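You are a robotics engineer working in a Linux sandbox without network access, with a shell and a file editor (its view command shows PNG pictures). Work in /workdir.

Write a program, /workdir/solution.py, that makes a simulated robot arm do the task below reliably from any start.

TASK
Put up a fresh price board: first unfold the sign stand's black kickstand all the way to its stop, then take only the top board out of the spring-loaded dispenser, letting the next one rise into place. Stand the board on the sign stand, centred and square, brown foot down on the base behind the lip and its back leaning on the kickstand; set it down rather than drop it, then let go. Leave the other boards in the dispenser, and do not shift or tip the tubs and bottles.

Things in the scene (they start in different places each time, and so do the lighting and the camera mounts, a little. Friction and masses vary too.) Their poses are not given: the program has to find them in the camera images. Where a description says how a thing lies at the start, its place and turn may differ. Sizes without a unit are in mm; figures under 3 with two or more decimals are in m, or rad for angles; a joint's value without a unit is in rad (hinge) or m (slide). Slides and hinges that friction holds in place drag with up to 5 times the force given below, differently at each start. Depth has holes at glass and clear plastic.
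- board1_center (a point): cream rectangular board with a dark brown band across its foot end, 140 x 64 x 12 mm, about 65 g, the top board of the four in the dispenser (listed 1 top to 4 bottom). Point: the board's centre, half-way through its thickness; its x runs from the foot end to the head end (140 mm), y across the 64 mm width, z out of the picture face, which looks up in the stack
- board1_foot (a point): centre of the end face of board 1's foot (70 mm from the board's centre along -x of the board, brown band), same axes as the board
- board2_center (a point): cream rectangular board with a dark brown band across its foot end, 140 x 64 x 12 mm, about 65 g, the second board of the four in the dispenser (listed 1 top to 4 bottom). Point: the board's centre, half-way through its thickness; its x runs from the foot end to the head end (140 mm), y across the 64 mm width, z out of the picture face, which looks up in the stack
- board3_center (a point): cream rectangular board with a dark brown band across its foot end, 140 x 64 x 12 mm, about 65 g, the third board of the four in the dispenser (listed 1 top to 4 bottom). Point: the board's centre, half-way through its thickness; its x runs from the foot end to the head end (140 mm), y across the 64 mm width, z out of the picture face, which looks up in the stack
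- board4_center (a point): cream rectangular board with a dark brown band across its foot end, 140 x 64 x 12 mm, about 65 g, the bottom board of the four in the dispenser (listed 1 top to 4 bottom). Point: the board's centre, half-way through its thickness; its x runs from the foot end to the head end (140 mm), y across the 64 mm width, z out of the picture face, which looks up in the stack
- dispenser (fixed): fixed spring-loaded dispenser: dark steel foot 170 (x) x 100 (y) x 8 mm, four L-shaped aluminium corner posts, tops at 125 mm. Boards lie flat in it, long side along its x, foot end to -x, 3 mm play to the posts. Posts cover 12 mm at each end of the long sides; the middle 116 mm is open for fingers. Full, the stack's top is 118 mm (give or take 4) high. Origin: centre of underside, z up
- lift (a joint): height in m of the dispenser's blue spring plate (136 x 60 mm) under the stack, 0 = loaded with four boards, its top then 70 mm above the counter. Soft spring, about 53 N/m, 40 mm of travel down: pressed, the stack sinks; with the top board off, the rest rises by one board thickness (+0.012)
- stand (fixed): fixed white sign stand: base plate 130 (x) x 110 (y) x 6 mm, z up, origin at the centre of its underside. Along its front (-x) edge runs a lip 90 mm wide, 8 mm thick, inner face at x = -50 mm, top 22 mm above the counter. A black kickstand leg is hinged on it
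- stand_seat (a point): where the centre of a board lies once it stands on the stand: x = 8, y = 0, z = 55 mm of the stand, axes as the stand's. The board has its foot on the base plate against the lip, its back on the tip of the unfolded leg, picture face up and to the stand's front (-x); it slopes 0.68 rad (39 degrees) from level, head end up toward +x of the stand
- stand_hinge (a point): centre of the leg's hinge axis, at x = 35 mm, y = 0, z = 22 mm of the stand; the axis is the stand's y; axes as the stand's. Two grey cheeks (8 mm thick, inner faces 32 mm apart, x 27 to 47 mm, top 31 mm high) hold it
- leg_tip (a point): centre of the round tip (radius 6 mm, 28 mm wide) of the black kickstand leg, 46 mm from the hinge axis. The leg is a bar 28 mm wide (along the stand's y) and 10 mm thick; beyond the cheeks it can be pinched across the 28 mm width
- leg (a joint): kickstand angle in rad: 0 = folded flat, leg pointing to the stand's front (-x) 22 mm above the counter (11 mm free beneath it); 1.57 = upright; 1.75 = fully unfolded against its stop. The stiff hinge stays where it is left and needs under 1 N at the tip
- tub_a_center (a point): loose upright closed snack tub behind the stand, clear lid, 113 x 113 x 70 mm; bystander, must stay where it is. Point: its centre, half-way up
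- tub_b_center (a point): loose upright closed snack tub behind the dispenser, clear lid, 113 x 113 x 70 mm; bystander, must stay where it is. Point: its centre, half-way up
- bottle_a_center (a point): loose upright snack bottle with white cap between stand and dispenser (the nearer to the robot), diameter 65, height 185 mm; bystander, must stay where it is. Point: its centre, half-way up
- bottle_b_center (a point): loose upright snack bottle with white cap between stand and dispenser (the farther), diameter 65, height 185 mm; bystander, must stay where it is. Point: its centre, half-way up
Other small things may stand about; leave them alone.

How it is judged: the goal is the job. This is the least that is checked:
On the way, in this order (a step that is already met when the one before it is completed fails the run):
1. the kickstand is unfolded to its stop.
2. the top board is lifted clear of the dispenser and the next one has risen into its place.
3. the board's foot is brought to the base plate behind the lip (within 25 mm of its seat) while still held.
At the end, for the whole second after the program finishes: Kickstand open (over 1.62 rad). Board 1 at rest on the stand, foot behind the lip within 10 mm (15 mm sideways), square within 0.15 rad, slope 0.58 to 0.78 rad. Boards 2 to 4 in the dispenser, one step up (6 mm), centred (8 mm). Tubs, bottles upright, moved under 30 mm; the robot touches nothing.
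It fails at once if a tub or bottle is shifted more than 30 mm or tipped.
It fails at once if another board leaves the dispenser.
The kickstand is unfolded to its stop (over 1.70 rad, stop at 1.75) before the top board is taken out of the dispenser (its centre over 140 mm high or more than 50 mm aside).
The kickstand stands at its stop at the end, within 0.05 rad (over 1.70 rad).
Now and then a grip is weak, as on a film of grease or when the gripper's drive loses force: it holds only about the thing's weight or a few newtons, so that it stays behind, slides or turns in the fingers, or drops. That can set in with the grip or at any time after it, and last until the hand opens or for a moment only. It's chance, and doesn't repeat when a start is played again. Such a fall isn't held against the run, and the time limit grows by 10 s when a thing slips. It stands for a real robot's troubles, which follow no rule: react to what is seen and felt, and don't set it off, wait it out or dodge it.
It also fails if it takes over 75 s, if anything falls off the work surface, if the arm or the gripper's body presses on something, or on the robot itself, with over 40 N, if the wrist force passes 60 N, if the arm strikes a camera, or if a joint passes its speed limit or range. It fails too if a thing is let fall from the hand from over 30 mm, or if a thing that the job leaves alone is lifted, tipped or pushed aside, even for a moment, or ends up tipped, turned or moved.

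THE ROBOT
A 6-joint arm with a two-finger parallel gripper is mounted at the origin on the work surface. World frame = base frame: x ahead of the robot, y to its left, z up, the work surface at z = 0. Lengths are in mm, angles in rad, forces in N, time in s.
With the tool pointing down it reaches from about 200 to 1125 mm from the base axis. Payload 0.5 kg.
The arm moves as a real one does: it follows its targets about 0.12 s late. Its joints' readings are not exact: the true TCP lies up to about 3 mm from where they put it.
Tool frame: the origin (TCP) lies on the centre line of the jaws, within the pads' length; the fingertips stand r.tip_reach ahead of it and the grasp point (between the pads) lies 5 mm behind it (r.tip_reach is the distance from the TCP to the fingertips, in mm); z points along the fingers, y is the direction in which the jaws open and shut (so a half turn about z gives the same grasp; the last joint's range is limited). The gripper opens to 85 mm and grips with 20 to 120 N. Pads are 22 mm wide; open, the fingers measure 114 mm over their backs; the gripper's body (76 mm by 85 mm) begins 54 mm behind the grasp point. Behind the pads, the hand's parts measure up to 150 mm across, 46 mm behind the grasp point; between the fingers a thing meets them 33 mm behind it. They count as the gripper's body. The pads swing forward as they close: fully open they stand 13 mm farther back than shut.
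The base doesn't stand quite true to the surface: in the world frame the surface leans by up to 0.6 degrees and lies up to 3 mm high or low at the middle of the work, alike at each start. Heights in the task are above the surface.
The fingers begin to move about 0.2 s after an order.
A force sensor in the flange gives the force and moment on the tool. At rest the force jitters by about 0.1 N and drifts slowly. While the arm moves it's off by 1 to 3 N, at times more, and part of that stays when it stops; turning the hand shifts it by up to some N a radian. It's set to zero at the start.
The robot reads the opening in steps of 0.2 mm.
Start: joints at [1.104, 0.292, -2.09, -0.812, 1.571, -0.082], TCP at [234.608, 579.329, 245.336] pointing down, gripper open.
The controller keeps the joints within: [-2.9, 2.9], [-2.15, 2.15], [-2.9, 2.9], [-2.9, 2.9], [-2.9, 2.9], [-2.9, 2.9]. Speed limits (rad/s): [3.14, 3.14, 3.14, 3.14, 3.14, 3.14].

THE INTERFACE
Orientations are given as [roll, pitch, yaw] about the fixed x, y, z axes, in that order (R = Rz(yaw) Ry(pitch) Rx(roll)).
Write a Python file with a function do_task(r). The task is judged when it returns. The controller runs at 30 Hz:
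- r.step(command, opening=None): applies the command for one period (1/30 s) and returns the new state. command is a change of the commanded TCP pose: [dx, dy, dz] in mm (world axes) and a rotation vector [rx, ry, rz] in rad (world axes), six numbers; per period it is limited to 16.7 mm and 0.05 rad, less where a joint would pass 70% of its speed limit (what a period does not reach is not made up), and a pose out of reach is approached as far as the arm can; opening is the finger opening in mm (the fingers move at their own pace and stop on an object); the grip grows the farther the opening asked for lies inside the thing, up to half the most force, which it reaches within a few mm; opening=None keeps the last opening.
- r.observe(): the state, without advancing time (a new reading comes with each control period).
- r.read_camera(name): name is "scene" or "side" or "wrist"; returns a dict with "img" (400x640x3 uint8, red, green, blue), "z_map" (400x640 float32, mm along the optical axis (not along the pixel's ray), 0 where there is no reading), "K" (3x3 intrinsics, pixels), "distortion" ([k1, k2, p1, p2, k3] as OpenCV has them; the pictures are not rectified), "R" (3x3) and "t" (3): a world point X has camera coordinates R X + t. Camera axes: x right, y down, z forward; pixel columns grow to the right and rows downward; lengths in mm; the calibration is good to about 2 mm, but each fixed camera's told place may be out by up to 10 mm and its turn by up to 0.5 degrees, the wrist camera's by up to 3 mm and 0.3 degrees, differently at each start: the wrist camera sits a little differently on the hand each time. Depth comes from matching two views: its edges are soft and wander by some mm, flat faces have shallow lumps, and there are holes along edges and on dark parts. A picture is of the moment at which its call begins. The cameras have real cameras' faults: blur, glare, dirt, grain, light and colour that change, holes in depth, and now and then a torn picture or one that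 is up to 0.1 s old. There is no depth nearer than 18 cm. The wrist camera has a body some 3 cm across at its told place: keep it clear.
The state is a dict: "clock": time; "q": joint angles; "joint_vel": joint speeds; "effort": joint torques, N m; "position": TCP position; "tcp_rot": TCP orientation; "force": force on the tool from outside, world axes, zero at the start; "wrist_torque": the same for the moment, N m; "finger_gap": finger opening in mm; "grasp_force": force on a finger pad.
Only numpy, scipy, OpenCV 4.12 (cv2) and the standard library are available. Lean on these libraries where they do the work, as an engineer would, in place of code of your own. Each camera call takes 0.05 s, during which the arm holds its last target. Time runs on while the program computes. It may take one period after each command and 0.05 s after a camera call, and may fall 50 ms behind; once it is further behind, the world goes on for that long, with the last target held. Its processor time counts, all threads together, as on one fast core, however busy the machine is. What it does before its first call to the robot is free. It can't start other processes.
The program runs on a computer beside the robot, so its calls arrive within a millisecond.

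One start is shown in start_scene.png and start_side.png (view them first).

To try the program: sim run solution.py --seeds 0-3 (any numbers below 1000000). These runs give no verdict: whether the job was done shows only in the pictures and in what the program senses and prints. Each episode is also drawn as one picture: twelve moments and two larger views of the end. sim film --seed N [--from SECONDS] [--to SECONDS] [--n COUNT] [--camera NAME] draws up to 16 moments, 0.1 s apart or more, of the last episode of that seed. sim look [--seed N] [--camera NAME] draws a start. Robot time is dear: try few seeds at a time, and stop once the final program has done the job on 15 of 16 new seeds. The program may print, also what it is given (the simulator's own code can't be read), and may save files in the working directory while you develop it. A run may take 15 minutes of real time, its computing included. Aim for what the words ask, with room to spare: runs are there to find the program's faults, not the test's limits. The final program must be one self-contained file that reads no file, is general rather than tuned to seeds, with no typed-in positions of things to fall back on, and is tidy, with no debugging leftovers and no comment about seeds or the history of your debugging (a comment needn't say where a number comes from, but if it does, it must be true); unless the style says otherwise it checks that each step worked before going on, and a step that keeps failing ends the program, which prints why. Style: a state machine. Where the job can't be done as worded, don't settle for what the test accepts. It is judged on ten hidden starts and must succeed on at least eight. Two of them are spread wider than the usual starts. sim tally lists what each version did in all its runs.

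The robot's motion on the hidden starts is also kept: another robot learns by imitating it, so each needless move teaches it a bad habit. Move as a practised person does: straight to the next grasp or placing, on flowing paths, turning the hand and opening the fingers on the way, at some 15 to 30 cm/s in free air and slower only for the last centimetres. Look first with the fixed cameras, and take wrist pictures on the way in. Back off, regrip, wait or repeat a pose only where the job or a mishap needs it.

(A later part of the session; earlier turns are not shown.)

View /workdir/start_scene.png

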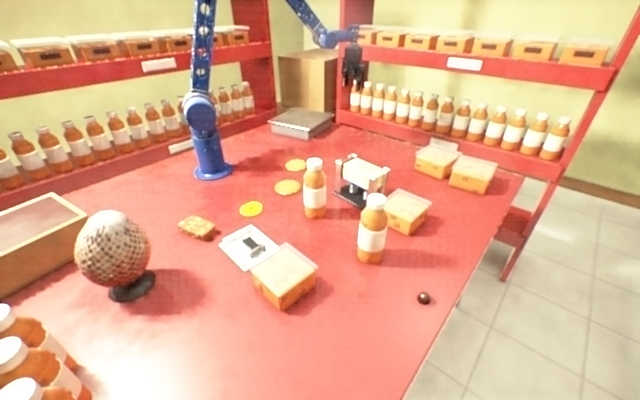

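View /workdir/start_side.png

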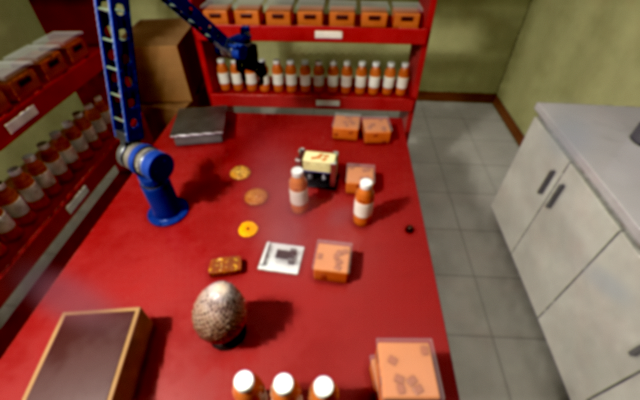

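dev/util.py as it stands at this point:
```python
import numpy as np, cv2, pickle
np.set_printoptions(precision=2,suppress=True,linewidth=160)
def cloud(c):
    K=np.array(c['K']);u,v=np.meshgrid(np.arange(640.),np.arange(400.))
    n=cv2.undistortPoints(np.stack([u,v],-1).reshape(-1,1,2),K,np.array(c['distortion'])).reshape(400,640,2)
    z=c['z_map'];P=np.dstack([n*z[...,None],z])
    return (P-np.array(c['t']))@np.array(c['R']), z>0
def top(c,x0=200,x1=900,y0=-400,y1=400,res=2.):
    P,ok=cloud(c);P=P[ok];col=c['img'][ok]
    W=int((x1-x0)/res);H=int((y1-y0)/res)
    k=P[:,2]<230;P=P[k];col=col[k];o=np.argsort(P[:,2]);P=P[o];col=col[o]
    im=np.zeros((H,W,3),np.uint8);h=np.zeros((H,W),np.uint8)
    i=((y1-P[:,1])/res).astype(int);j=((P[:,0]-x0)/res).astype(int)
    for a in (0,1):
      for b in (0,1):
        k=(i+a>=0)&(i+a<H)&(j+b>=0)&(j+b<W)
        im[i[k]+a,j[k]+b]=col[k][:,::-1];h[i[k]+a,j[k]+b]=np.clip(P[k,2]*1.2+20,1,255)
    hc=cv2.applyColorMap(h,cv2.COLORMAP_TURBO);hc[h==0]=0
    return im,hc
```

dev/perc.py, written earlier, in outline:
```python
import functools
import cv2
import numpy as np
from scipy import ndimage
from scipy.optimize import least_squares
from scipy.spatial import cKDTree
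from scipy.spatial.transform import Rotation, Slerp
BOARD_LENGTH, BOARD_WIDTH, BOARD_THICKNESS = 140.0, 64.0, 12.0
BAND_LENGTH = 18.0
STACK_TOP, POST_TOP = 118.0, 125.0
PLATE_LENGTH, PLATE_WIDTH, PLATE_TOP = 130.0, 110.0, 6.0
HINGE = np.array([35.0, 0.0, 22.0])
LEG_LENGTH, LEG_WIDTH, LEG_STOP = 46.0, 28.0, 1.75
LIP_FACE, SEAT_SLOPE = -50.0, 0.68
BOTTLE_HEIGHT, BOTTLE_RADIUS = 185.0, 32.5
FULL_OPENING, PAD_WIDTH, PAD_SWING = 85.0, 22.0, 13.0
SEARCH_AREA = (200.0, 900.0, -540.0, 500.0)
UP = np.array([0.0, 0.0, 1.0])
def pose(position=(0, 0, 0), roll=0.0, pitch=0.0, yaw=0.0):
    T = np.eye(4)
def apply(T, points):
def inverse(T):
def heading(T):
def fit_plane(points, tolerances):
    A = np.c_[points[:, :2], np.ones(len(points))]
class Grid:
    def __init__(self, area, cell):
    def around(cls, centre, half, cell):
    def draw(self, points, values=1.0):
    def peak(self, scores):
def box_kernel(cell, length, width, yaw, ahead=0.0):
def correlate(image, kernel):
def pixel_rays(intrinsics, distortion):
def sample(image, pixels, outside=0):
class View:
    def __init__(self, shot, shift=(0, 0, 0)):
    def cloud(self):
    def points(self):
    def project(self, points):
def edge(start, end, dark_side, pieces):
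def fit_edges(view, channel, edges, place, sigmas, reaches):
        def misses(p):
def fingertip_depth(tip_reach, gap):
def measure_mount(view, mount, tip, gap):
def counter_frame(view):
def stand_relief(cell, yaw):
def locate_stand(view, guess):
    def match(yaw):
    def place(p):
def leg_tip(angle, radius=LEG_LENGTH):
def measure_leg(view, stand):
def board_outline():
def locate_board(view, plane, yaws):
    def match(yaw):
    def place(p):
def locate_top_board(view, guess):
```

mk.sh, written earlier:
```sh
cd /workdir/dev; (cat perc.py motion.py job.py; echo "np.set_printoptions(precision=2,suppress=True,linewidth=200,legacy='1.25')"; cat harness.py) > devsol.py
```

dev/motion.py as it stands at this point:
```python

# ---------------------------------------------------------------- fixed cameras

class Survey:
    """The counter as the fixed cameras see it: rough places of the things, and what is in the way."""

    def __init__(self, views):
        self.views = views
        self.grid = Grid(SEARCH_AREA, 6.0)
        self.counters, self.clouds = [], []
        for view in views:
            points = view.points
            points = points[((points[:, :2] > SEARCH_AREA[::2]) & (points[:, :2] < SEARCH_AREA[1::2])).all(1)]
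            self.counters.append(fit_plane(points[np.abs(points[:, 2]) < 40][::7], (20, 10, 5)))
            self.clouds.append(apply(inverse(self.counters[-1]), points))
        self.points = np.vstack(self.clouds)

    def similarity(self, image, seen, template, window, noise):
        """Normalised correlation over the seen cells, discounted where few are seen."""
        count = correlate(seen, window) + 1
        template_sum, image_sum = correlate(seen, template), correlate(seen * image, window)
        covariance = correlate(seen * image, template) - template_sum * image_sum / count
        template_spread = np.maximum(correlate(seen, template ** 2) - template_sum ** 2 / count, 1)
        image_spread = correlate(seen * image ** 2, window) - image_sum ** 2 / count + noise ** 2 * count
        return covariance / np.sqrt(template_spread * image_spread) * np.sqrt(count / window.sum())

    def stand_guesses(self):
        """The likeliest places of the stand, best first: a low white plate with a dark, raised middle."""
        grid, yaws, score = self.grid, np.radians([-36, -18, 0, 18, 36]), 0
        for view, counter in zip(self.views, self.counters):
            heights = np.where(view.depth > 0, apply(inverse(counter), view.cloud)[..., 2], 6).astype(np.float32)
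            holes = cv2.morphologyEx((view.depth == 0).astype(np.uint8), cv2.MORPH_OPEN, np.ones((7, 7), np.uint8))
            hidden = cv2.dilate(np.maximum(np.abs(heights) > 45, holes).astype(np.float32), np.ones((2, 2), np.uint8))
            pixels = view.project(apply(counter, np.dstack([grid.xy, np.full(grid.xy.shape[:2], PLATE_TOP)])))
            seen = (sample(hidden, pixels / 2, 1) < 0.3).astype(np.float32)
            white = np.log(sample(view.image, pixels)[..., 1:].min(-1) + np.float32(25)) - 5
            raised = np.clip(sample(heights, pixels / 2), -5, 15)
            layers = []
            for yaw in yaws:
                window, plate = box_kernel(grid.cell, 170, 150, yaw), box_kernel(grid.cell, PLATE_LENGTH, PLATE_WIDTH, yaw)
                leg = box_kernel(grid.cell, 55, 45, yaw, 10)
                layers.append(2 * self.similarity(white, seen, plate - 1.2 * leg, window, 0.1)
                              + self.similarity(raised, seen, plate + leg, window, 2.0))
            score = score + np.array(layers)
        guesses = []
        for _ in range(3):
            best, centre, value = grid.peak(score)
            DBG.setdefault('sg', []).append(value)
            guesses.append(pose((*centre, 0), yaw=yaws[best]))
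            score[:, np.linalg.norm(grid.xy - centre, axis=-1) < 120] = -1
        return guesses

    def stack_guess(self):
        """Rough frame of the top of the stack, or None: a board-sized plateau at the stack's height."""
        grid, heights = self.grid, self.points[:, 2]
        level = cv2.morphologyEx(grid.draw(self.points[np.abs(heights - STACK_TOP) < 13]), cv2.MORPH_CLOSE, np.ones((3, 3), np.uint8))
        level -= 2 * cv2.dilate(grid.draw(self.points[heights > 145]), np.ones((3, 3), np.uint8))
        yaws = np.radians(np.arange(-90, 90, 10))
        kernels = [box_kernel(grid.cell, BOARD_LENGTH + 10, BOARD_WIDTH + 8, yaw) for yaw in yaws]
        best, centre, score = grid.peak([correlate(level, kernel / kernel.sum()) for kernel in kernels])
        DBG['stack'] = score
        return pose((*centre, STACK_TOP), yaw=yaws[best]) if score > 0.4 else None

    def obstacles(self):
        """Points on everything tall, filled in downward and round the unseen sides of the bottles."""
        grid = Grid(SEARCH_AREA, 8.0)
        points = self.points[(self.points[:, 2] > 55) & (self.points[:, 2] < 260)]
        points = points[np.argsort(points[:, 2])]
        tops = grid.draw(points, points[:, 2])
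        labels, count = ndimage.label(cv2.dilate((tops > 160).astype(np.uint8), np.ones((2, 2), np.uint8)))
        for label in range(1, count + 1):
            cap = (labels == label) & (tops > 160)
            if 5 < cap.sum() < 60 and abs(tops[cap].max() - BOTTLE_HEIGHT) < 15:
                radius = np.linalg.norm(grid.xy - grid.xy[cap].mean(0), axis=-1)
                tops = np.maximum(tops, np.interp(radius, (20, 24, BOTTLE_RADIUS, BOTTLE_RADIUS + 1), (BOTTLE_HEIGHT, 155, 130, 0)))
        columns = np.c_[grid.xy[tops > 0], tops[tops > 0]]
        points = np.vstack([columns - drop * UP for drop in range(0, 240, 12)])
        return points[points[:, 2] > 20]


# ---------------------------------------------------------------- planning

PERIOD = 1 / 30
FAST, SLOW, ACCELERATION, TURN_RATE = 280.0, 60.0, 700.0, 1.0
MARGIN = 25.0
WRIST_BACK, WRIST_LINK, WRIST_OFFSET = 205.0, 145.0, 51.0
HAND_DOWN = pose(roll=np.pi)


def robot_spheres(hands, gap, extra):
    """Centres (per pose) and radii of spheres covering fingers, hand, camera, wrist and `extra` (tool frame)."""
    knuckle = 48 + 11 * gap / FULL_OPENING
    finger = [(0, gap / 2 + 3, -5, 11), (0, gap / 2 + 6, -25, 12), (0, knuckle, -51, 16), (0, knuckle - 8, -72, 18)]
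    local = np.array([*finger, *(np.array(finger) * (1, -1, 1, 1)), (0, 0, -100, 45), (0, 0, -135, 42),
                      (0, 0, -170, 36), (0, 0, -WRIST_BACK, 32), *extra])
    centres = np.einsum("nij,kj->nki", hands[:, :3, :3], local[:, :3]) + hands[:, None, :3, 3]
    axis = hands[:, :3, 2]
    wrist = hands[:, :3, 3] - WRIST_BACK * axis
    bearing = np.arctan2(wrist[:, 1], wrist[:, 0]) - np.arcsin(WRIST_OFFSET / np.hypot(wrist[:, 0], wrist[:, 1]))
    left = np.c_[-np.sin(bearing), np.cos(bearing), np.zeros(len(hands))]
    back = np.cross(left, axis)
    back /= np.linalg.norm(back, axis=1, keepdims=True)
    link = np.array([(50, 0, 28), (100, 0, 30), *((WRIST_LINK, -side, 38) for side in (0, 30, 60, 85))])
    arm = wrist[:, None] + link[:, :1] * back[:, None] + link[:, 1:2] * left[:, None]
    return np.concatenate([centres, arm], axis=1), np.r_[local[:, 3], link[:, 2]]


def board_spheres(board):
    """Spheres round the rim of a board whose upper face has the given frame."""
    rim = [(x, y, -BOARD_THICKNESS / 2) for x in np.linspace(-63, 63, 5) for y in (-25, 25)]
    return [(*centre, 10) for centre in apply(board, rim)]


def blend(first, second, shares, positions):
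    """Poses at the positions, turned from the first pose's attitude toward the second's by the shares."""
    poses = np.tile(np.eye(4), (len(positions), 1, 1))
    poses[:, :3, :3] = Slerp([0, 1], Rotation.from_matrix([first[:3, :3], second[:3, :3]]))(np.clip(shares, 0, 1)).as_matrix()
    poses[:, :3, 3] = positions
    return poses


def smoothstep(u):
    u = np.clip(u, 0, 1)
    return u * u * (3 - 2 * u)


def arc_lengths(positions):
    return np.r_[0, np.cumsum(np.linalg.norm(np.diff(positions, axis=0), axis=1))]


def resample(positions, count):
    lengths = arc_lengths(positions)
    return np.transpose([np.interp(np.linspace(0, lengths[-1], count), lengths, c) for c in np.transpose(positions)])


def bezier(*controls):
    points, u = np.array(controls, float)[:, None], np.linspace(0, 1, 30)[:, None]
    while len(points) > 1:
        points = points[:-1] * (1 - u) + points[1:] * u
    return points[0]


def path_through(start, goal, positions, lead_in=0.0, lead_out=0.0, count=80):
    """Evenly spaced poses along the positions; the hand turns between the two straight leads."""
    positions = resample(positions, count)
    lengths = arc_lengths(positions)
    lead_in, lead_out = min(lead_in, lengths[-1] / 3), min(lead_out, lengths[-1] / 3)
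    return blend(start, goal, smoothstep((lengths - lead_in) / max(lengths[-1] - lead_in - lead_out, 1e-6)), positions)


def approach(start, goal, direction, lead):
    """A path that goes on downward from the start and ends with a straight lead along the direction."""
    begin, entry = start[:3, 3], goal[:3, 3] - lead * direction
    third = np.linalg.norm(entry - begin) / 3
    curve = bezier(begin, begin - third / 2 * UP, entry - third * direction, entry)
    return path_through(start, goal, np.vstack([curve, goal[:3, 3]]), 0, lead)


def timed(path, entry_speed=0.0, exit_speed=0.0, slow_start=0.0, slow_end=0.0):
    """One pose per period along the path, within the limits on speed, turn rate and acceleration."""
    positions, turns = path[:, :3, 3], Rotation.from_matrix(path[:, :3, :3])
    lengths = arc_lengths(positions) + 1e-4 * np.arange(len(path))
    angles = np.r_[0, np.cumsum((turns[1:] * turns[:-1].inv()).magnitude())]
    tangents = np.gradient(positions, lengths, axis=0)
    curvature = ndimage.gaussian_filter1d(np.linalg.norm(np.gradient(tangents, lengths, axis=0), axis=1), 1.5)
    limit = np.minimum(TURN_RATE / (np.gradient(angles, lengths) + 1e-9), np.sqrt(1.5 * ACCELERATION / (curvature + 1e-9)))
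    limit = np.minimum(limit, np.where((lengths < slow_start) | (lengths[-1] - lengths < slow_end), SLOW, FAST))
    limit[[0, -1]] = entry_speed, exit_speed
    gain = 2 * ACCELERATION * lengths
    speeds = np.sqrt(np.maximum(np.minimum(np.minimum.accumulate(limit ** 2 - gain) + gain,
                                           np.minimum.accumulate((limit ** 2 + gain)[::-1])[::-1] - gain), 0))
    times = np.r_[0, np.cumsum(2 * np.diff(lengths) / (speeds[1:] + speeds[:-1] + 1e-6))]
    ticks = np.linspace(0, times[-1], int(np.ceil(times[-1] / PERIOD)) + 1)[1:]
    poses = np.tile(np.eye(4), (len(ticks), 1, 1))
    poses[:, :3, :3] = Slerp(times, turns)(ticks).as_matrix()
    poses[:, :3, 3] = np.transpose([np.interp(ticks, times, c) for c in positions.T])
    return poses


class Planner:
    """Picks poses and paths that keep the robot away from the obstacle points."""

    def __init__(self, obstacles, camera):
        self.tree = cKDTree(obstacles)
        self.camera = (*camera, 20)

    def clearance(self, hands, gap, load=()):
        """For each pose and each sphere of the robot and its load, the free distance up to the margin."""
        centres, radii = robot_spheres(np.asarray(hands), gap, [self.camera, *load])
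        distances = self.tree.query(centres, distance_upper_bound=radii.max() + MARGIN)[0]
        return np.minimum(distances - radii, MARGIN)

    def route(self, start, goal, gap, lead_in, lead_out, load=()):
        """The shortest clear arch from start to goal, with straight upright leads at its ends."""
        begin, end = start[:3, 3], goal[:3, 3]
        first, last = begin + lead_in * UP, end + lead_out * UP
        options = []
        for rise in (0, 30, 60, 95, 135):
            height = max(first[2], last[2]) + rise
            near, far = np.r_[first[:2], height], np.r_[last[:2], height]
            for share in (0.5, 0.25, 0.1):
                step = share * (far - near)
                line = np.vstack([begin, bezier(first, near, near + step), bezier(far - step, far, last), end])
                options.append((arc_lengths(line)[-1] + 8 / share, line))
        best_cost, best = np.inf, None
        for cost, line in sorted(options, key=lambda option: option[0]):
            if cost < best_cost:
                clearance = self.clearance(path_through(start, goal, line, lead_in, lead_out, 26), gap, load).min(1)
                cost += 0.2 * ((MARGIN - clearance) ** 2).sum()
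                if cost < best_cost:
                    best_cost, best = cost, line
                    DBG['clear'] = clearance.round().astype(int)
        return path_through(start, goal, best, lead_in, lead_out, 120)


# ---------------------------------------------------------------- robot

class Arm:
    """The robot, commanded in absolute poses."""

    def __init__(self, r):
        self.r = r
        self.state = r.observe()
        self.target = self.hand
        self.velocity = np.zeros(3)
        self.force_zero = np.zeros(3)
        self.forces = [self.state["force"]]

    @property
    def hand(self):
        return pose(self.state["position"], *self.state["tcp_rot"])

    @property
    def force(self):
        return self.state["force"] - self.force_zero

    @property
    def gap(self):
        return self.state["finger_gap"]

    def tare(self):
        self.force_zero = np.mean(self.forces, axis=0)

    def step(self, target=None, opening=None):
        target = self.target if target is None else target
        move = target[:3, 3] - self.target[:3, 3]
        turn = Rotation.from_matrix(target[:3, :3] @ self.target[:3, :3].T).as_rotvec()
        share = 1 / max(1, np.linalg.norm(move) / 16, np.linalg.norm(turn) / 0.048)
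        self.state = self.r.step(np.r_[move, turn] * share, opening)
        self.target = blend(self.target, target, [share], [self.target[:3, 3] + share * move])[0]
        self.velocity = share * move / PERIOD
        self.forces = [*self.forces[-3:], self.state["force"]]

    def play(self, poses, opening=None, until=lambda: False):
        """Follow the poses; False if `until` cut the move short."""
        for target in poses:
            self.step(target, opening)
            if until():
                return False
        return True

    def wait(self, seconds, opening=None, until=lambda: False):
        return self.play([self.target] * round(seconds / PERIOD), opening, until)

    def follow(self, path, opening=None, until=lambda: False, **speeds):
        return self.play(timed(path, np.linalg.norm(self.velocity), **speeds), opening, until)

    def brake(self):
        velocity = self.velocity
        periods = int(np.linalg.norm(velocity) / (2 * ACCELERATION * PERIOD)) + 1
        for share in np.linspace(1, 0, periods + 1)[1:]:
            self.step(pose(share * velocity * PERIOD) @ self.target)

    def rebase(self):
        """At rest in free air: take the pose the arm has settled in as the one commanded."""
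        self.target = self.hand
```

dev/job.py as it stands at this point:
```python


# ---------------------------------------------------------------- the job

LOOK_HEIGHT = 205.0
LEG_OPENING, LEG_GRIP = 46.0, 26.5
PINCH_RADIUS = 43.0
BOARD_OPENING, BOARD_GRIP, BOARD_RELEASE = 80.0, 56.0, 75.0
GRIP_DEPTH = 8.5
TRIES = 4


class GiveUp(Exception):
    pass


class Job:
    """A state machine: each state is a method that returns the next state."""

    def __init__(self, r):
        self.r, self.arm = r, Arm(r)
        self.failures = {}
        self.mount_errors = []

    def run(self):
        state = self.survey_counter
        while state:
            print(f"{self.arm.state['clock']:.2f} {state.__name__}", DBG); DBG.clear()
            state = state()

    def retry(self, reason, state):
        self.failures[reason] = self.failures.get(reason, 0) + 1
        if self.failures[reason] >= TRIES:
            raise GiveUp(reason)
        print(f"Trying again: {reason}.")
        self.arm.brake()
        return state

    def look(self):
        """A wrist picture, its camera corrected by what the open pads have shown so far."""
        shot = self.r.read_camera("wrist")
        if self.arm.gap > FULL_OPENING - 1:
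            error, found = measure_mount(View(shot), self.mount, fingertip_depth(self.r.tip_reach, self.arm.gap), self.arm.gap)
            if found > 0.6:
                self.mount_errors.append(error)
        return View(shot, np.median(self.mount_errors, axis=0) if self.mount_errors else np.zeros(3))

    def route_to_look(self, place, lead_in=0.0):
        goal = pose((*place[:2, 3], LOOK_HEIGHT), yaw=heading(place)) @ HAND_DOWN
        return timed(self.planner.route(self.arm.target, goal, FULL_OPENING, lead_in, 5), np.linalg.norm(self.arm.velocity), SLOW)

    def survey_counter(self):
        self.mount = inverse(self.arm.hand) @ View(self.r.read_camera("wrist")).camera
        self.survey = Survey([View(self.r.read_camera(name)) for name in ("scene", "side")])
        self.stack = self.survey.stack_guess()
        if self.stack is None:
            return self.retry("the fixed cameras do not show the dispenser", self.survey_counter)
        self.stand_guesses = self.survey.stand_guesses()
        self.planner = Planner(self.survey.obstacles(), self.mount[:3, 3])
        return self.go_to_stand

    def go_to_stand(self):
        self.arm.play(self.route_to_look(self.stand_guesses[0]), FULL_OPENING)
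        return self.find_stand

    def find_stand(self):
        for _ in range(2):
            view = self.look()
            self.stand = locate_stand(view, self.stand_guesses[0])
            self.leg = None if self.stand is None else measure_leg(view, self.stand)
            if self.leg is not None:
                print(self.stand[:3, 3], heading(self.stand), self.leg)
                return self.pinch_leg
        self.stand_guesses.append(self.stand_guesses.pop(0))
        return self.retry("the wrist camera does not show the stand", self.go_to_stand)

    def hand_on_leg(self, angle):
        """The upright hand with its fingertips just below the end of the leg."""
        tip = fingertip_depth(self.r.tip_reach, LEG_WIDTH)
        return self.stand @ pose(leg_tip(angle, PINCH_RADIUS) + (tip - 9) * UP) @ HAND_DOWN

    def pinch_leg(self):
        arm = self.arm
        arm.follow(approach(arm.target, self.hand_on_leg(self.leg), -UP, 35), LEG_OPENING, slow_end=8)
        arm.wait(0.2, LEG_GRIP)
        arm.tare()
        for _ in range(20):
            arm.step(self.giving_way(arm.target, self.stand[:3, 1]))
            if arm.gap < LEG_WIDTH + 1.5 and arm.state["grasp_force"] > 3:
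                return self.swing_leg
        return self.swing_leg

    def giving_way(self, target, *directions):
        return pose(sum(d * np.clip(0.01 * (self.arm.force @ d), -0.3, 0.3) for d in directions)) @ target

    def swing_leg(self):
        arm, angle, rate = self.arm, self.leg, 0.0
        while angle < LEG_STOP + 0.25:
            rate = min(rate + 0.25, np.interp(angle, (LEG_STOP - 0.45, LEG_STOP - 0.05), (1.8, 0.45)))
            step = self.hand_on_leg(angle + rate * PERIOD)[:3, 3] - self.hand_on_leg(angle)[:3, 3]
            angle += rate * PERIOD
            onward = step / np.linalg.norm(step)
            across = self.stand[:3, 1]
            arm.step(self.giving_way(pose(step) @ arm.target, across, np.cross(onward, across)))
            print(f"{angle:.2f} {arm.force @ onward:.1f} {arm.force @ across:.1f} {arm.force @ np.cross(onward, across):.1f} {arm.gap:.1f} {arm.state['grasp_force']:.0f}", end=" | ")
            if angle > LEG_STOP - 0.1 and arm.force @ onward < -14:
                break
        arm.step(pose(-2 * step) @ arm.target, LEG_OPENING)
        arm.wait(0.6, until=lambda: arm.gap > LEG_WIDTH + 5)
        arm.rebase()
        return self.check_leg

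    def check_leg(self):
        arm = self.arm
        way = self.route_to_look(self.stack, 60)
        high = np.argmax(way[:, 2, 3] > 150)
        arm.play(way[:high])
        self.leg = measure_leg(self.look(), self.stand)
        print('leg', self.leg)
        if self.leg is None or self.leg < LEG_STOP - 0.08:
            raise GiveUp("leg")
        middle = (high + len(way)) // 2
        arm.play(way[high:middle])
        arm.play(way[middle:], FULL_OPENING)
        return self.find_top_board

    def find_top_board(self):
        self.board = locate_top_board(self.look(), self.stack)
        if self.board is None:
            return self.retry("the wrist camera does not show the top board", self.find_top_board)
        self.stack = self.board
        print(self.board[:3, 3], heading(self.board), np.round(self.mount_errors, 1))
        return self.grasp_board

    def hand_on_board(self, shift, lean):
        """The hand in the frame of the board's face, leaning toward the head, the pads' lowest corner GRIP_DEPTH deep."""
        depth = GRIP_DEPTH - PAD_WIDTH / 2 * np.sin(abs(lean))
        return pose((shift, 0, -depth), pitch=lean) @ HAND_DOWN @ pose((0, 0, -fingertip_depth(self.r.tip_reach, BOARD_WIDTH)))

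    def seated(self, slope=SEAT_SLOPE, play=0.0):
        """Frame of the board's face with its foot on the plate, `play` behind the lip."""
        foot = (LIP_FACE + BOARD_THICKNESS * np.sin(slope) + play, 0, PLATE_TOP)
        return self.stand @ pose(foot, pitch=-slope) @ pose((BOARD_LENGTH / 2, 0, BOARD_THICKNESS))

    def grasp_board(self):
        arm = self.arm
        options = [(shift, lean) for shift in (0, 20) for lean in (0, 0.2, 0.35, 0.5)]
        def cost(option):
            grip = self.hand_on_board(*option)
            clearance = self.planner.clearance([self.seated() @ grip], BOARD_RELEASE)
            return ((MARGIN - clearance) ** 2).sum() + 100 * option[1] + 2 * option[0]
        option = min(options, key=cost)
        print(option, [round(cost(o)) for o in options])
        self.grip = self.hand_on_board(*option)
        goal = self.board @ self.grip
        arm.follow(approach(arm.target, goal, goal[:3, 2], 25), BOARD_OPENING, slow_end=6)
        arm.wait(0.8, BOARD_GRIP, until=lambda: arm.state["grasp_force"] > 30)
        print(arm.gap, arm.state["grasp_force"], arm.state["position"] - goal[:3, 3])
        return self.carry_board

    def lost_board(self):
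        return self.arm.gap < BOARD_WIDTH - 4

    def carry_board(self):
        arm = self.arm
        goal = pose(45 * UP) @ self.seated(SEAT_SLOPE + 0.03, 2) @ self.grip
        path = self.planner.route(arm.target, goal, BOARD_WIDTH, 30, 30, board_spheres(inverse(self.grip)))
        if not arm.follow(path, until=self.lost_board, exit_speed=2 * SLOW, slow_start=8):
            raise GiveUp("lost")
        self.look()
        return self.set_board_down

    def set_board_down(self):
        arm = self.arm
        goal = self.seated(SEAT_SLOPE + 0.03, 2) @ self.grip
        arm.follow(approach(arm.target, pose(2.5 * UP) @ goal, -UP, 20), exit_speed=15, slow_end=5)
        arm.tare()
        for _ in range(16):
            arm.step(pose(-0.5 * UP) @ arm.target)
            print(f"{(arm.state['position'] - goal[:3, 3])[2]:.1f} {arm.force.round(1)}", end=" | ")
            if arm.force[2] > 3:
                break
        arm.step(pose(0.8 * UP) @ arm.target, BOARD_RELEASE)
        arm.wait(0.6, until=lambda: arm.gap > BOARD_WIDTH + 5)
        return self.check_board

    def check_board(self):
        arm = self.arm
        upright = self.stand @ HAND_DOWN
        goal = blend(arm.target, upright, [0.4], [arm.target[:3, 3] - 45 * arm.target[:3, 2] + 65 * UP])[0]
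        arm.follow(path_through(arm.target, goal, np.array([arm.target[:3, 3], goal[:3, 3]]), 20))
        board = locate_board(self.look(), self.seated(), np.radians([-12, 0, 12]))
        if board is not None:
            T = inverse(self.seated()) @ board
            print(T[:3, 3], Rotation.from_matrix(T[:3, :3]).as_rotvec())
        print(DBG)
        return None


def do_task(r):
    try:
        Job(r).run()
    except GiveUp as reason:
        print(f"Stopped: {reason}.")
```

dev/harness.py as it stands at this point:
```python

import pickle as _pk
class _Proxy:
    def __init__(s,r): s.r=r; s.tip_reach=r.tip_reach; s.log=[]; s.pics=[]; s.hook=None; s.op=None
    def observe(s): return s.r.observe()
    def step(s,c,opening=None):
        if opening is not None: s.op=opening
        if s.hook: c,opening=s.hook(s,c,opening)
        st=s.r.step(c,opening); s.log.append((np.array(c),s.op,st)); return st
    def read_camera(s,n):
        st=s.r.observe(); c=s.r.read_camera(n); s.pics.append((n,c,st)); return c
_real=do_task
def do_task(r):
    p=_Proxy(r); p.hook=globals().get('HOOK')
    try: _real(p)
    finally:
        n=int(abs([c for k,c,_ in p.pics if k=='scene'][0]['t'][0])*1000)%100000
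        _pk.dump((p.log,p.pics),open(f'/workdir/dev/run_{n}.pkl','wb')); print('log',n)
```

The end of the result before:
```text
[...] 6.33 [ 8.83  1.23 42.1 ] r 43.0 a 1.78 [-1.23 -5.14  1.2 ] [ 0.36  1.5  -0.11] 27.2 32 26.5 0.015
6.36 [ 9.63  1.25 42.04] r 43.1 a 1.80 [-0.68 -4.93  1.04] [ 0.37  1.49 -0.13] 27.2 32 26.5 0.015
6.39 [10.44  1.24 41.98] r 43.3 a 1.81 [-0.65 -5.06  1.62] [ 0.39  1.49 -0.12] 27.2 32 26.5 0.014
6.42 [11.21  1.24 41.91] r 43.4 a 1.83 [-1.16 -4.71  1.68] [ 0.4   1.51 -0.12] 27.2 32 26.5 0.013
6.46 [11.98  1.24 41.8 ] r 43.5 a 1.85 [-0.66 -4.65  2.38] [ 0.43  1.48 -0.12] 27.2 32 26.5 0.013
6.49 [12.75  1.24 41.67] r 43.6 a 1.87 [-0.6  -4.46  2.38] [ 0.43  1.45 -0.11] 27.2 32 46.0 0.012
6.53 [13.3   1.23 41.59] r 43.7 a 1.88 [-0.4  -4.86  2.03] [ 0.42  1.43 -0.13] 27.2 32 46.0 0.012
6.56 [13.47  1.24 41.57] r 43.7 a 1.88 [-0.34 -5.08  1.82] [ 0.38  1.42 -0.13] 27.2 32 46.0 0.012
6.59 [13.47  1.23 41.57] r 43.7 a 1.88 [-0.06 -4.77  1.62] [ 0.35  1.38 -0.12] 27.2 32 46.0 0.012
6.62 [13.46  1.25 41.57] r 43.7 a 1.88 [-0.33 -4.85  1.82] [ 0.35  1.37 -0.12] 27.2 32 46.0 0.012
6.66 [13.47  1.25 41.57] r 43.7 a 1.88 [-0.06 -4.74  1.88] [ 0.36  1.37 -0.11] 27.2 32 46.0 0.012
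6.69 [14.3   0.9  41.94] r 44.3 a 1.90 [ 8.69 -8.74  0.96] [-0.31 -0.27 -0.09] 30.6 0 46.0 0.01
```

```bash
cd /workdir/dev; python3 - <<'E'
s=open('motion.py').read()
s=s.replace("""        self.target = self.hand
        self.velocity""","""        self.target = pose(START_SAG) @ self.hand
        self.velocity""")
s=s.replace("class Arm:","START_SAG = (0.4, 0.7, 1.2)  # measured: at the start the commanded TCP lies this far from its reading\n\n\nclass Arm:")
open('motion.py','w').write(s)
s=open('job.py').read()
a=s.index("    def giving_way");b=s.index("    def check_leg")
s=s[:a]+'''    def giving_way(self, *directions):
        """A small move that eases the force on the hand along each direction."""
        return sum(d * np.clip(0.008 * (self.arm.force @ d), -0.3, 0.3) for d in directions)

    def swing_leg(self):
        """Lead the leg round its hinge, its end turning between the pads, until the stop is felt."""
        arm, rate, drag = self.arm, 0.0, []
        centre = self.hand_on_leg(0)[:3, 3] + PINCH_RADIUS * self.stand[:3, 0]
        front, across, up = -self.stand[:3, 0], self.stand[:3, 1], self.stand[:3, 2]
        for _ in range(round(4 / PERIOD)):
            spoke = arm.state["position"] - centre
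            angle = np.arctan2(spoke @ up, spoke @ front)
            outward = np.cos(angle) * front + np.sin(angle) * up
            drag.append(arm.force @ np.cross(outward, across))
            print(f"{angle:.2f} {drag[-1]:.1f} {arm.force @ across:.1f} {arm.force @ outward:.1f} {arm.state['grasp_force']:.0f}", end=" | ")
            at_stop = angle > LEG_STOP - 0.1 and drag[-1] > np.median(drag[-15:]) + 5
            if at_stop or angle > LEG_STOP + 0.35 or np.linalg.norm(arm.force) > 35:
                break
            rate = min(rate + 0.2, np.interp(angle, (LEG_STOP - 0.5, LEG_STOP - 0.1), (1.4, 0.6)))
            ahead = angle + rate * LAG
            onward = np.cos(ahead) * up - np.sin(ahead) * front
            arm.step(pose(onward * rate * PERIOD * PINCH_RADIUS + self.giving_way(across, outward)) @ arm.target)
        arm.step(pose(arm.state["position"] - arm.target[:3, 3]) @ arm.target, LEG_OPENING)
        arm.wait(0.6, until=lambda: arm.gap > LEG_WIDTH + 1)
        return self.check_leg

'''+s[b:]
s=s.replace("arm.step(self.giving_way(arm.target, self.stand[:3, 1]))","arm.step(pose(self.giving_way(self.stand[:3, 1])) @ arm.target)")
s=s.replace("46.0, 26.5","46.0, 27.2").replace("PINCH_RADIUS = 43.0","PINCH_RADIUS = 45.0\nLAG = 0.12").replace("(tip - 9)","(tip - 10)")
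open('job.py','w').write(s)
E
sh mk.sh; cd ..; sim run dev/devsol.py --seeds 0-1 | grep -v "^ *[0-9.]* find_stand"
```

```text
seed 0: ran (15.62 s, 0.14 s of it while the program computed)
  peaks (forces smoothed over 0.04 s; joint_speed as a share of its limit): {'wrist_N': 23.87, 'joint_speed': 0.66}
  printed:
    0.00 survey_counter {}
    0.00 go_to_stand {'stack': 0.8051044, 'sg': [3.2194085, 1.5903132, 1.475841]}
    [ 512.14 -108.96    0.98] 0.1360229129943954 0.1599999999999999
    3.29 pinch_leg {'score': 0.8872062817392995, 'found': 0.6666666666666666, 'par': array([ 0.02, -0.98, -0.  ]), 'legcost': 0.6067742108141814, 'n': 198}
    4.64 swing_leg {}
    0.18 -0.9 5.6 0.5 3 | 0.18 -1.4 4.5 -2.2 17 | 0.18 -1.1 3.9 -1.4 17 | 0.18 -1.0 3.9 -1.0 17 | 0.18 -1.2 3.8 -0.9 17 | 0.18 -1.4 3.9 -1.0 17 | 0.17 -3.3 3.4 -2.7 18 | 0.18 -0.6 1.3 -8.2 17 | 0.19 2.6 1.5 -10.9 17 | 0.20 5.4 2.2 -12.8 17 | 0.22 6.0 2.6 -11.9 17 | 0.25 5.7 3.5 -12.2 17 | 0.28 5.9 4.0 -11.6 17 | 0.31 6.3 3.3 -11.2 17 | 0.35 6.3 3.2 -9.7 17 | 0.39 7.4 2.4 -9.5 17 | 0.42 6.0 1.3 -8.7 17 | 0.46 5.8 1.3 -8.9 17 | 0.50 5.2 1.4 -8.7 17 | 0.54 5.6 1.4 -8.2 17 | 0.57 5.9 1.4 -8.7 17 | 0.61 5.5 2.0 -7.3 17 | 0.65 5.6 2.4 -6.4 17 | 0.70 6.4 2.7 -6.1 16 | 0.76 5.5 1.9 -5.3 16 | 0.83 5.4 1.9 -6.3 16 | 0.89 5.3 1.3 -7.4 16 | 0.96 4.6 2.0 -9.3 16 | 1.02 4.7 1.8 -11.0 16 | 1.08 4.2 1.7 -12.6 16 | 1.14 4.9 0.7 -13.6 16 | 1.19 3.4 0.4 -13.9 15 | 1.24 3.6 -0.6 -13.6 15 | 1.28 3.6 -0.2 -12.8 15 | 1.33 4.2 -0.5 -12.6 15 | 1.37 3.8 0.1 -12.4 15 | 1.42 3.4 -0.8 -14.3 15 | 1.46 3.4 -1.4 -16.2 15 | 1.49 3.3 -1.8 -19.1 15 | 1.53 2.6 -1.8 -21.6 14 | 1.55 2.8 -2.2 -22.7 14 | 1.58 2.6 -1.2 -23.9 14 | 1.61 2.4 -1.6 -23.9 14 | 1.64 3.0 -0.2 -22.3 14 | 1.67 3.1 0.2 -20.5 14 | 1.70 3.6 0.8 -18.8 14 | 1.73 5.2 1.8 -15.1 14 | 1.74 17.9 1.6 -4.6 15 | 6.44 check_leg {}
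    leg 1.759999999999999
    8.62 find_top_board {'clear': array([25, 25, 25, 25, 25, 25, 25, 25, 25, 25, 25, 25, 25, 23, 24, 25, 25, 25, 25, 25, 25, 25, 25, 25, 25, 25]), 'legcost': 0.4427852523332059, 'n': 208}
    Trying again: the wrist camera does not show the top board.
    8.74 find_top_board {'score': 0.78984135, 'found': 0.5, 'par': array([-0.63, -2.23, -0.01]), 'hf': (251.0, 136.0)}
    [460.5  291.1  117.47] -0.290898143760641 [[-0.8 -3.3  0.7]
     [-0.9 -3.1  0.6]
     [-0.9 -3.1  0.5]]
    8.74 grasp_board {'score': 0.7985575, 'found': 0.9642857142857143, 'par': array([-1.05, -0.72, -0.01]), 'hf': (243.0, 121.0)}
    (0, 0) [36, 70, 97, 92, 100, 102, 89, 91]
    62.82 35.76081097126007 [0.31 0.18 0.12]
    9.89 carry_board {}
    12.46 set_board_down {'clear': array([-6,  5, 25, 25, 25, 25, 25, 25, 25, 25, 25, 25, 25, 25, 25, 25, 25, 25, 25, 25, 25, 25, 25, 25, 25, 21])}
    8.6 [ 0.5 -0.5  0.1] | 6.7 [ 1.  -0.6  0.4] | 5.3 [ 0.8 -0.8  0.3] | 4.2 [ 0.8 -0.4  0.7] | 3.3 [1.  0.  0.3] | 2.6 [0.5 0.3 0.2] | 1.9 [ 0.7 -0.6  0.6] | 1.3 [ 0.4 -0.   1.6] | 0.9 [0.9 0.1 3.2] | 13.47 check_board {}
    [-1.4   0.52  0.47] [-0.  0. -0.]
    {'score': 0.8388393, 'found': 0.7857142857142857, 'par': array([ 0.6 , -1.48, -0.  ]), 'hf': (253.0, 72.0)}
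    log 46230
seed 1: ran (7.42 s, 0.13 s of it while the program computed)
  peaks (forces smoothed over 0.04 s; joint_speed as a share of its limit): {'wrist_N': 19.16, 'joint_speed': 0.27}
  printed:
    0.00 survey_counter {}
    0.00 go_to_stand {'stack': 0.900518, 'sg': [2.7467437, 1.5570569, 1.4849577]}
    [474.57 163.49  -0.11] -0.054162485192355864 0.4199999999999998
    2.38 pinch_leg {'score': 0.8866899469751462, 'found': 1.0, 'par': array([0.49, 1.53, 0.02]), 'legcost': 0.5905278103321335, 'n': 200}
    3.73 swing_leg {}
    0.44 -2.4 3.2 4.2 17 | 0.44 -0.8 3.2 3.2 17 | 0.44 -1.2 3.0 2.9 17 | 0.44 -1.2 3.0 3.2 17 | 0.44 -1.2 3.2 3.3 17 | 0.44 -2.4 3.2 3.8 17 | 0.43 -3.9 4.3 1.6 18 | 0.43 -2.6 4.9 -1.9 17 | 0.44 -0.3 5.3 -3.4 17 | 0.45 3.2 6.4 -5.1 17 | 0.46 6.4 7.0 -8.4 17 | 0.48 7.7 6.7 -7.8 17 | 0.51 6.9 6.6 -7.0 17 | 0.54 7.1 6.6 -6.2 17 | 0.57 6.9 5.9 -6.0 17 | 0.61 6.9 5.7 -6.2 17 | 0.65 6.4 6.0 -5.7 17 | 0.68 6.6 6.2 -5.4 17 | 0.72 6.5 5.6 -4.4 17 | 0.76 5.7 5.4 -4.2 17 | 0.80 6.2 5.7 -3.5 17 | 0.84 6.3 5.1 -3.6 17 | 0.87 6.6 5.4 -3.5 17 | 0.91 5.9 5.4 -2.3 17 | 0.95 6.2 5.1 -2.4 17 | 0.99 5.8 4.8 -1.9 17 | 1.04 5.6 4.1 -1.1 17 | 1.08 5.4 4.3 -1.4 17 | 1.12 6.2 3.4 -1.1 17 | 1.17 6.0 2.7 -1.2 17 | 1.21 5.5 3.2 -0.1 17 | 1.26 5.8 3.0 -0.4 17 | 1.31 5.7 3.0 -0.1 17 | 1.35 5.8 2.7 -0.2 17 | 1.40 5.4 2.6 -1.4 17 | 1.44 5.8 2.9 -4.1 17 | 1.48 5.7 3.1 -7.3 16 | 1.51 5.2 2.9 -10.2 16 | 1.54 5.3 3.7 -12.4 16 | 1.56 4.8 4.5 -14.8 16 | 1.58 4.7 4.7 -17.3 16 | 1.60 4.2 5.8 -19.5 16 | 1.62 4.1 5.0 -16.4 16 | 1.65 4.9 4.0 -15.4 16 | 1.67 4.8 3.7 -14.4 16 | 1.70 4.6 4.1 -13.7 16 | 1.72 4.7 3.1 -13.3 16 | 1.74 5.1 2.1 -12.0 16 | 1.76 5.4 2.3 -11.7 16 | 1.78 11.3 1.4 -5.2 17 | 5.60 check_leg {}
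    leg None
    Stopped: leg.
    log 57331
seed 0 drawn, picture: /workdir/pics/film_36_0.png
seed 1 drawn, picture: /workdir/pics/film_36_1.png
2 run
```

```bash
cd /workdir/dev; cat > show.py <<'E'
from util import *
import sys
ims=[]
for n in sys.argv[1:]:
    log,pics=pickle.load(open(f'run_{n}.pkl','rb'))
    v=np.array([s['joint_vel'] for c,o,s in log]);i=np.abs(v).max(1).argmax();print(n,log[i][2]['clock'],v[i],log[i][2]['q'])
    for k,c,s in pics[3:]:
        im=c['img'][...,::-1].copy();im[c['z_map']==0,0]//=2
        cv2.putText(im,f"{n} {s['clock']:.2f} z{s['position'][2]:.0f} g{s['finger_gap']:.0f}",(5,20),0,.6,(0,255,0),2);ims.append(im)
while len(ims)%3: ims.append(ims[0]*0)
cv2.imwrite('b.png',np.vstack([np.hstack(ims[i:i+3]) for i in range(0,len(ims),3)]))
E
python3 show.py 46230 57331
```

View /workdir/dev/b.png

View /workdir/pics/film_36_0.png

```text
46230 14.0417 [ 0.11 -1.35  0.01  2.08 -0.46 -0.11] [-0.43  0.7  -2.6  -2.2   1.85 -0.49]
57331 2.9333 [-0.    0.71 -0.16 -0.84 -0.02  0.14] [ 0.24  0.37 -2.44 -1.25  1.57  0.27]
```

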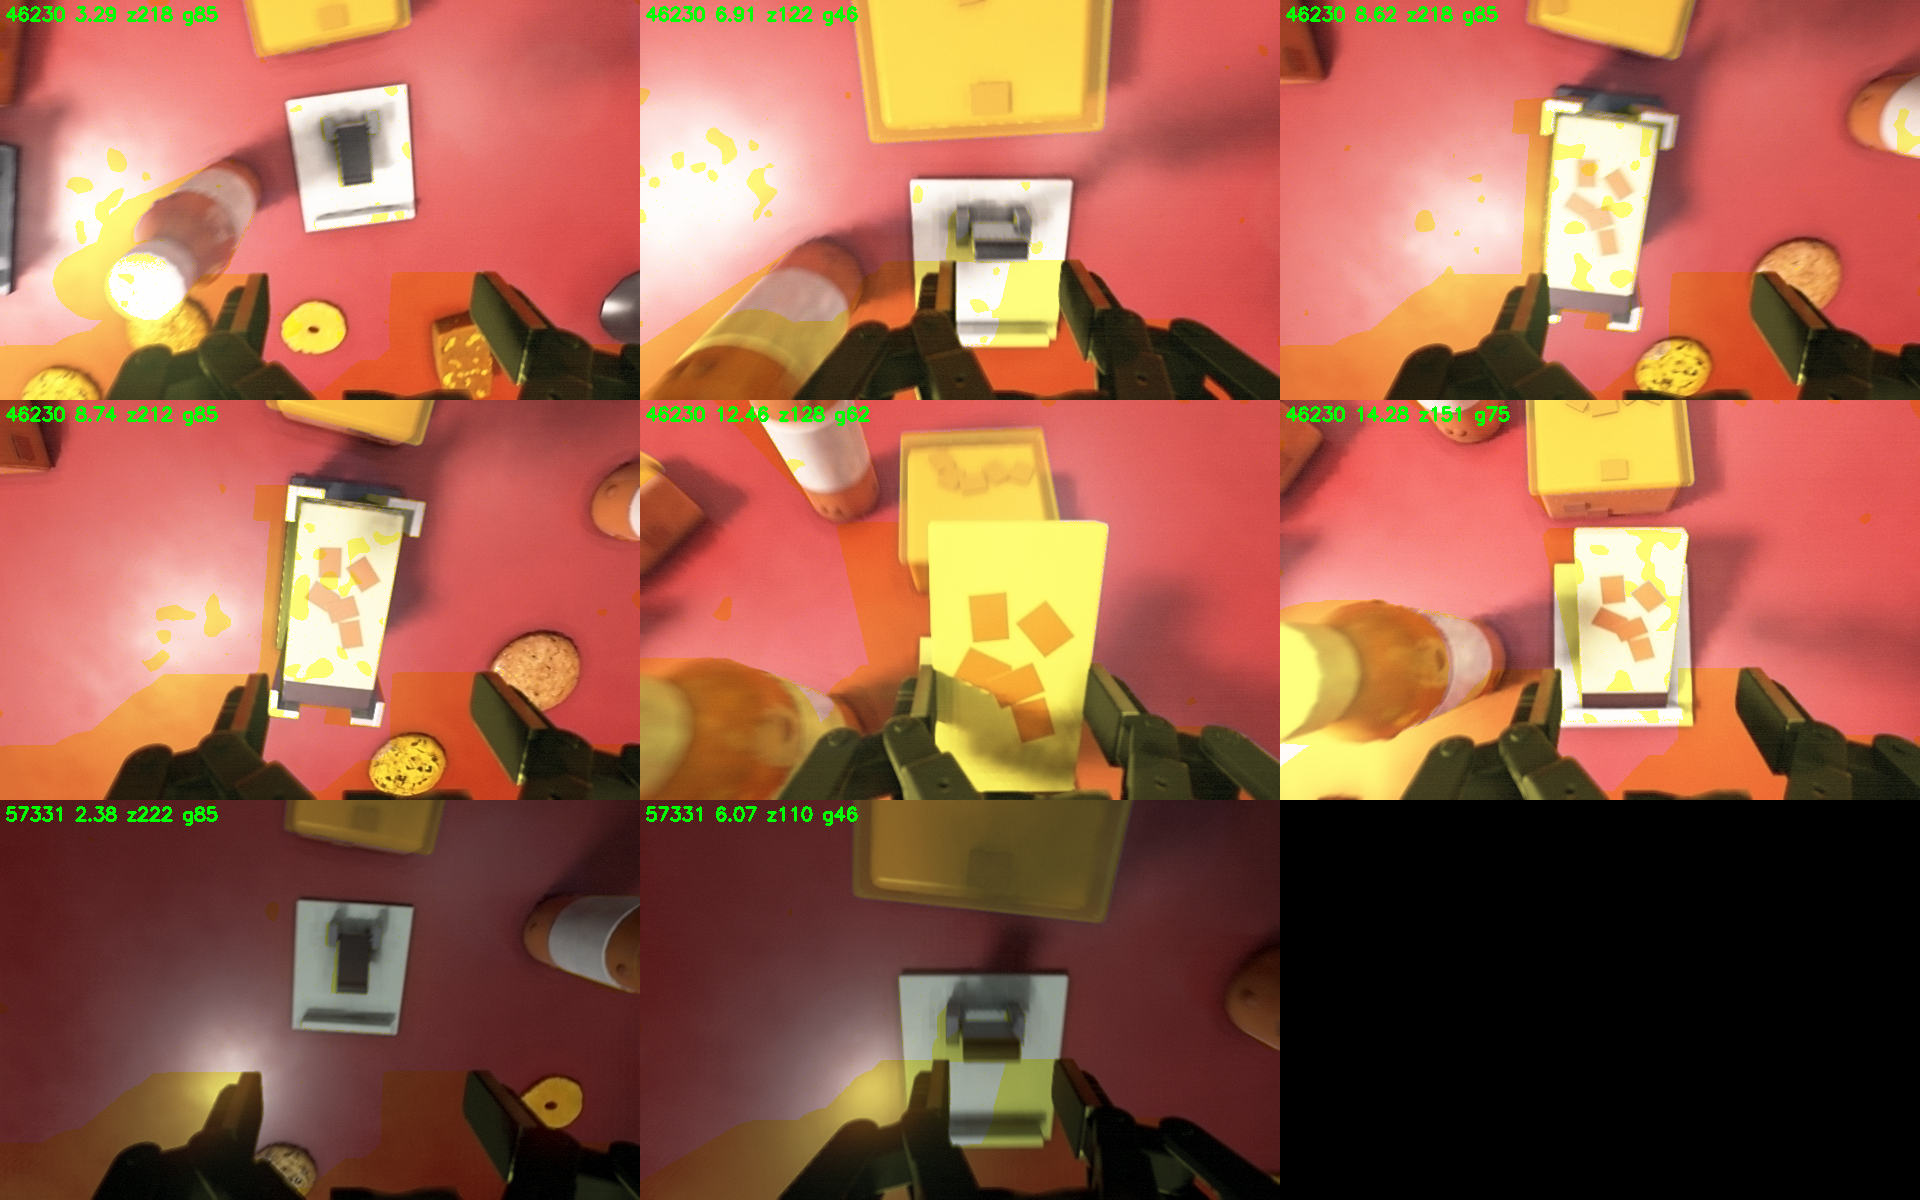

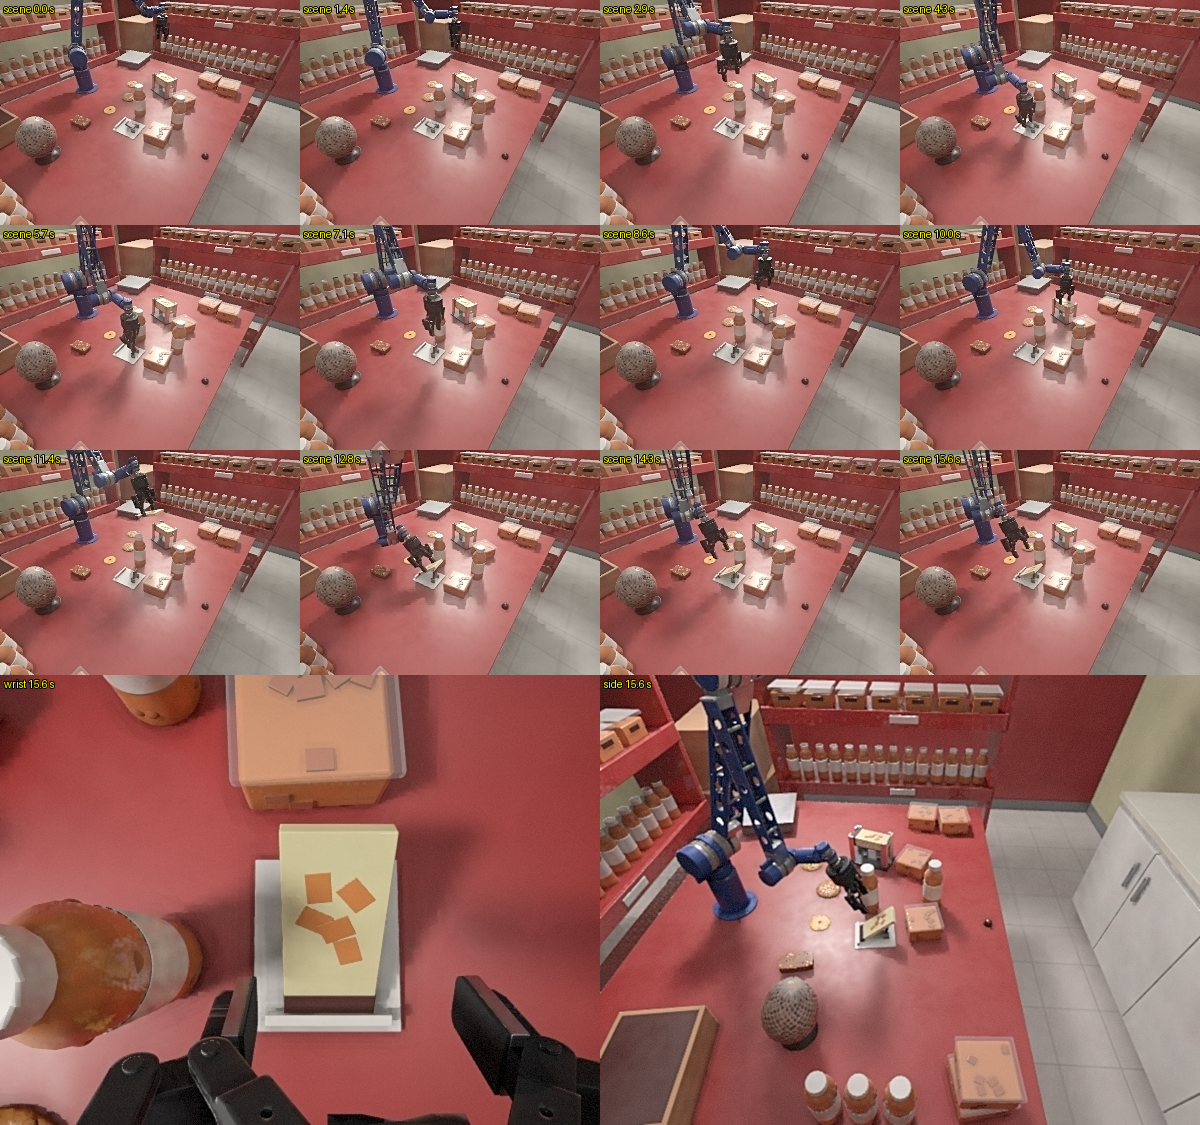

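```bash
cd /workdir/dev; cat > t5.py <<'E'
from util import *
from perc import *
import glob
L=[s for f in glob.glob('run_*.pkl') for c,o,s in pickle.load(open(f,'rb'))[0]][::5]
H=np.array([pose(s['position'],*s['tcp_rot']) for s in L]);Q=np.array([s['q'] for s in L])
def ik(p,hands):
    wb,wl,wo,d1,a2,a3=p
    axis=hands[:,:3,2];wrist=hands[:,:3,3]-wb*axis
    b=np.arctan2(wrist[:,1],wrist[:,0])-np.arcsin(wo/np.hypot(wrist[:,0],wrist[:,1]))
    left=np.c_[-np.sin(b),np.cos(b),0*b];out=np.cross(left,UP);back=np.cross(left,axis);back/=np.linalg.norm(back,axis=1,keepdims=True)
    J=wrist+wl*back;r=(J*out).sum(1);z=J[:,2]-d1
    e=np.arccos((r*r+z*z-a2*a2-a3*a3)/(2*a2*a3));q2=np.arctan2(r,z)-np.arctan2(a3*np.sin(e),a2+a3*np.cos(e))
    q4=np.arctan2(-(back*out).sum(1),-back[:,2])-q2-e
    q5=np.arccos((axis*left).sum(1));q6=np.arctan2((back*hands[:,:3,1]).sum(1),-(back*hands[:,:3,0]).sum(1))
    return np.c_[b,q2,-e,q4,q5,q6]
o=least_squares(lambda p:(ik(p,H)-Q)[:,:4].ravel(),[205,145,51,248,560,462]);print(o.x,np.abs(o.fun).max())
print(np.c_[ik(o.x,H),Q][::12])
E
python3 t5.py
```

```text
[197.54 146.59  51.08 241.87 557.43 458.91] 7.829485948462889e-10
[[ 1.1   0.29 -2.09 -0.81  1.57 -0.08  1.1   0.29 -2.09 -0.81  1.57 -0.08]
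 [ 0.2  -0.01 -2.47 -0.9   1.57 -0.14  0.2  -0.01 -2.47 -0.9   1.57 -0.14]
 [-0.31  0.63 -2.42 -1.48  1.58 -0.45 -0.31  0.63 -2.42 -1.48  1.56 -0.45]
 [-0.27  0.55 -2.31 -1.29  1.58 -0.4  -0.27  0.55 -2.31 -1.29  1.56 -0.4 ]
 [ 0.37  0.2  -2.33 -0.98  1.57  0.54  0.37  0.2  -2.33 -0.98  1.57  0.54]
 [ 0.47  0.3  -2.32 -1.04  1.58  0.75  0.47  0.3  -2.32 -1.04  1.56  0.75]
 [-0.42  0.83 -2.59 -2.46  1.22 -0.45 -0.42  0.83 -2.59 -2.46  1.92 -0.45]
 [ 1.09  0.28 -2.11 -0.82  1.57 -0.1   1.09  0.28 -2.11 -0.82  1.57 -0.1 ]
 [ 0.01 -0.03 -2.49 -0.89  1.57 -0.19  0.01 -0.03 -2.49 -0.89  1.57 -0.19]
 [-0.58  0.55 -2.25 -1.23  1.58 -0.3  -0.58  0.55 -2.25 -1.23  1.56 -0.3 ]
 [-0.58  0.71 -2.26 -1.39  1.59 -0.31 -0.58  0.71 -2.26 -1.39  1.56 -0.31]
 [-0.58  0.69 -2.26 -1.38  1.59 -0.31 -0.58  0.69 -2.26 -1.38  1.56 -0.31]
 [ 1.06  0.27 -2.12 -0.82  1.57 -0.11  1.06  0.27 -2.12 -0.82  1.57 -0.11]
 [ 0.19  0.31 -2.15 -0.9   1.57  0.5   0.19  0.31 -2.15 -0.9   1.57  0.5 ]
 [ 0.18  0.71 -2.22 -1.35  1.58  0.39  0.18  0.71 -2.22 -1.35  1.56  0.39]
 [ 0.18  0.71 -2.22 -1.36  1.58  0.39  0.18  0.71 -2.22 -1.36  1.56  0.39]
 [ 0.18  0.73 -2.22 -1.38  1.58  0.39  0.18  0.73 -2.22 -1.38  1.56  0.39]
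 [ 0.48  0.1  -2.36 -0.89  1.57  0.26  0.48  0.1  -2.36 -0.89  1.57  0.26]
 [ 0.24  0.6  -2.47 -1.49  1.58  0.29  0.24  0.6  -2.47 -1.49  1.56  0.29]
 [ 0.21  0.51 -2.36 -1.28  1.58  0.26  0.21  0.51 -2.36 -1.28  1.56  0.26]]
```

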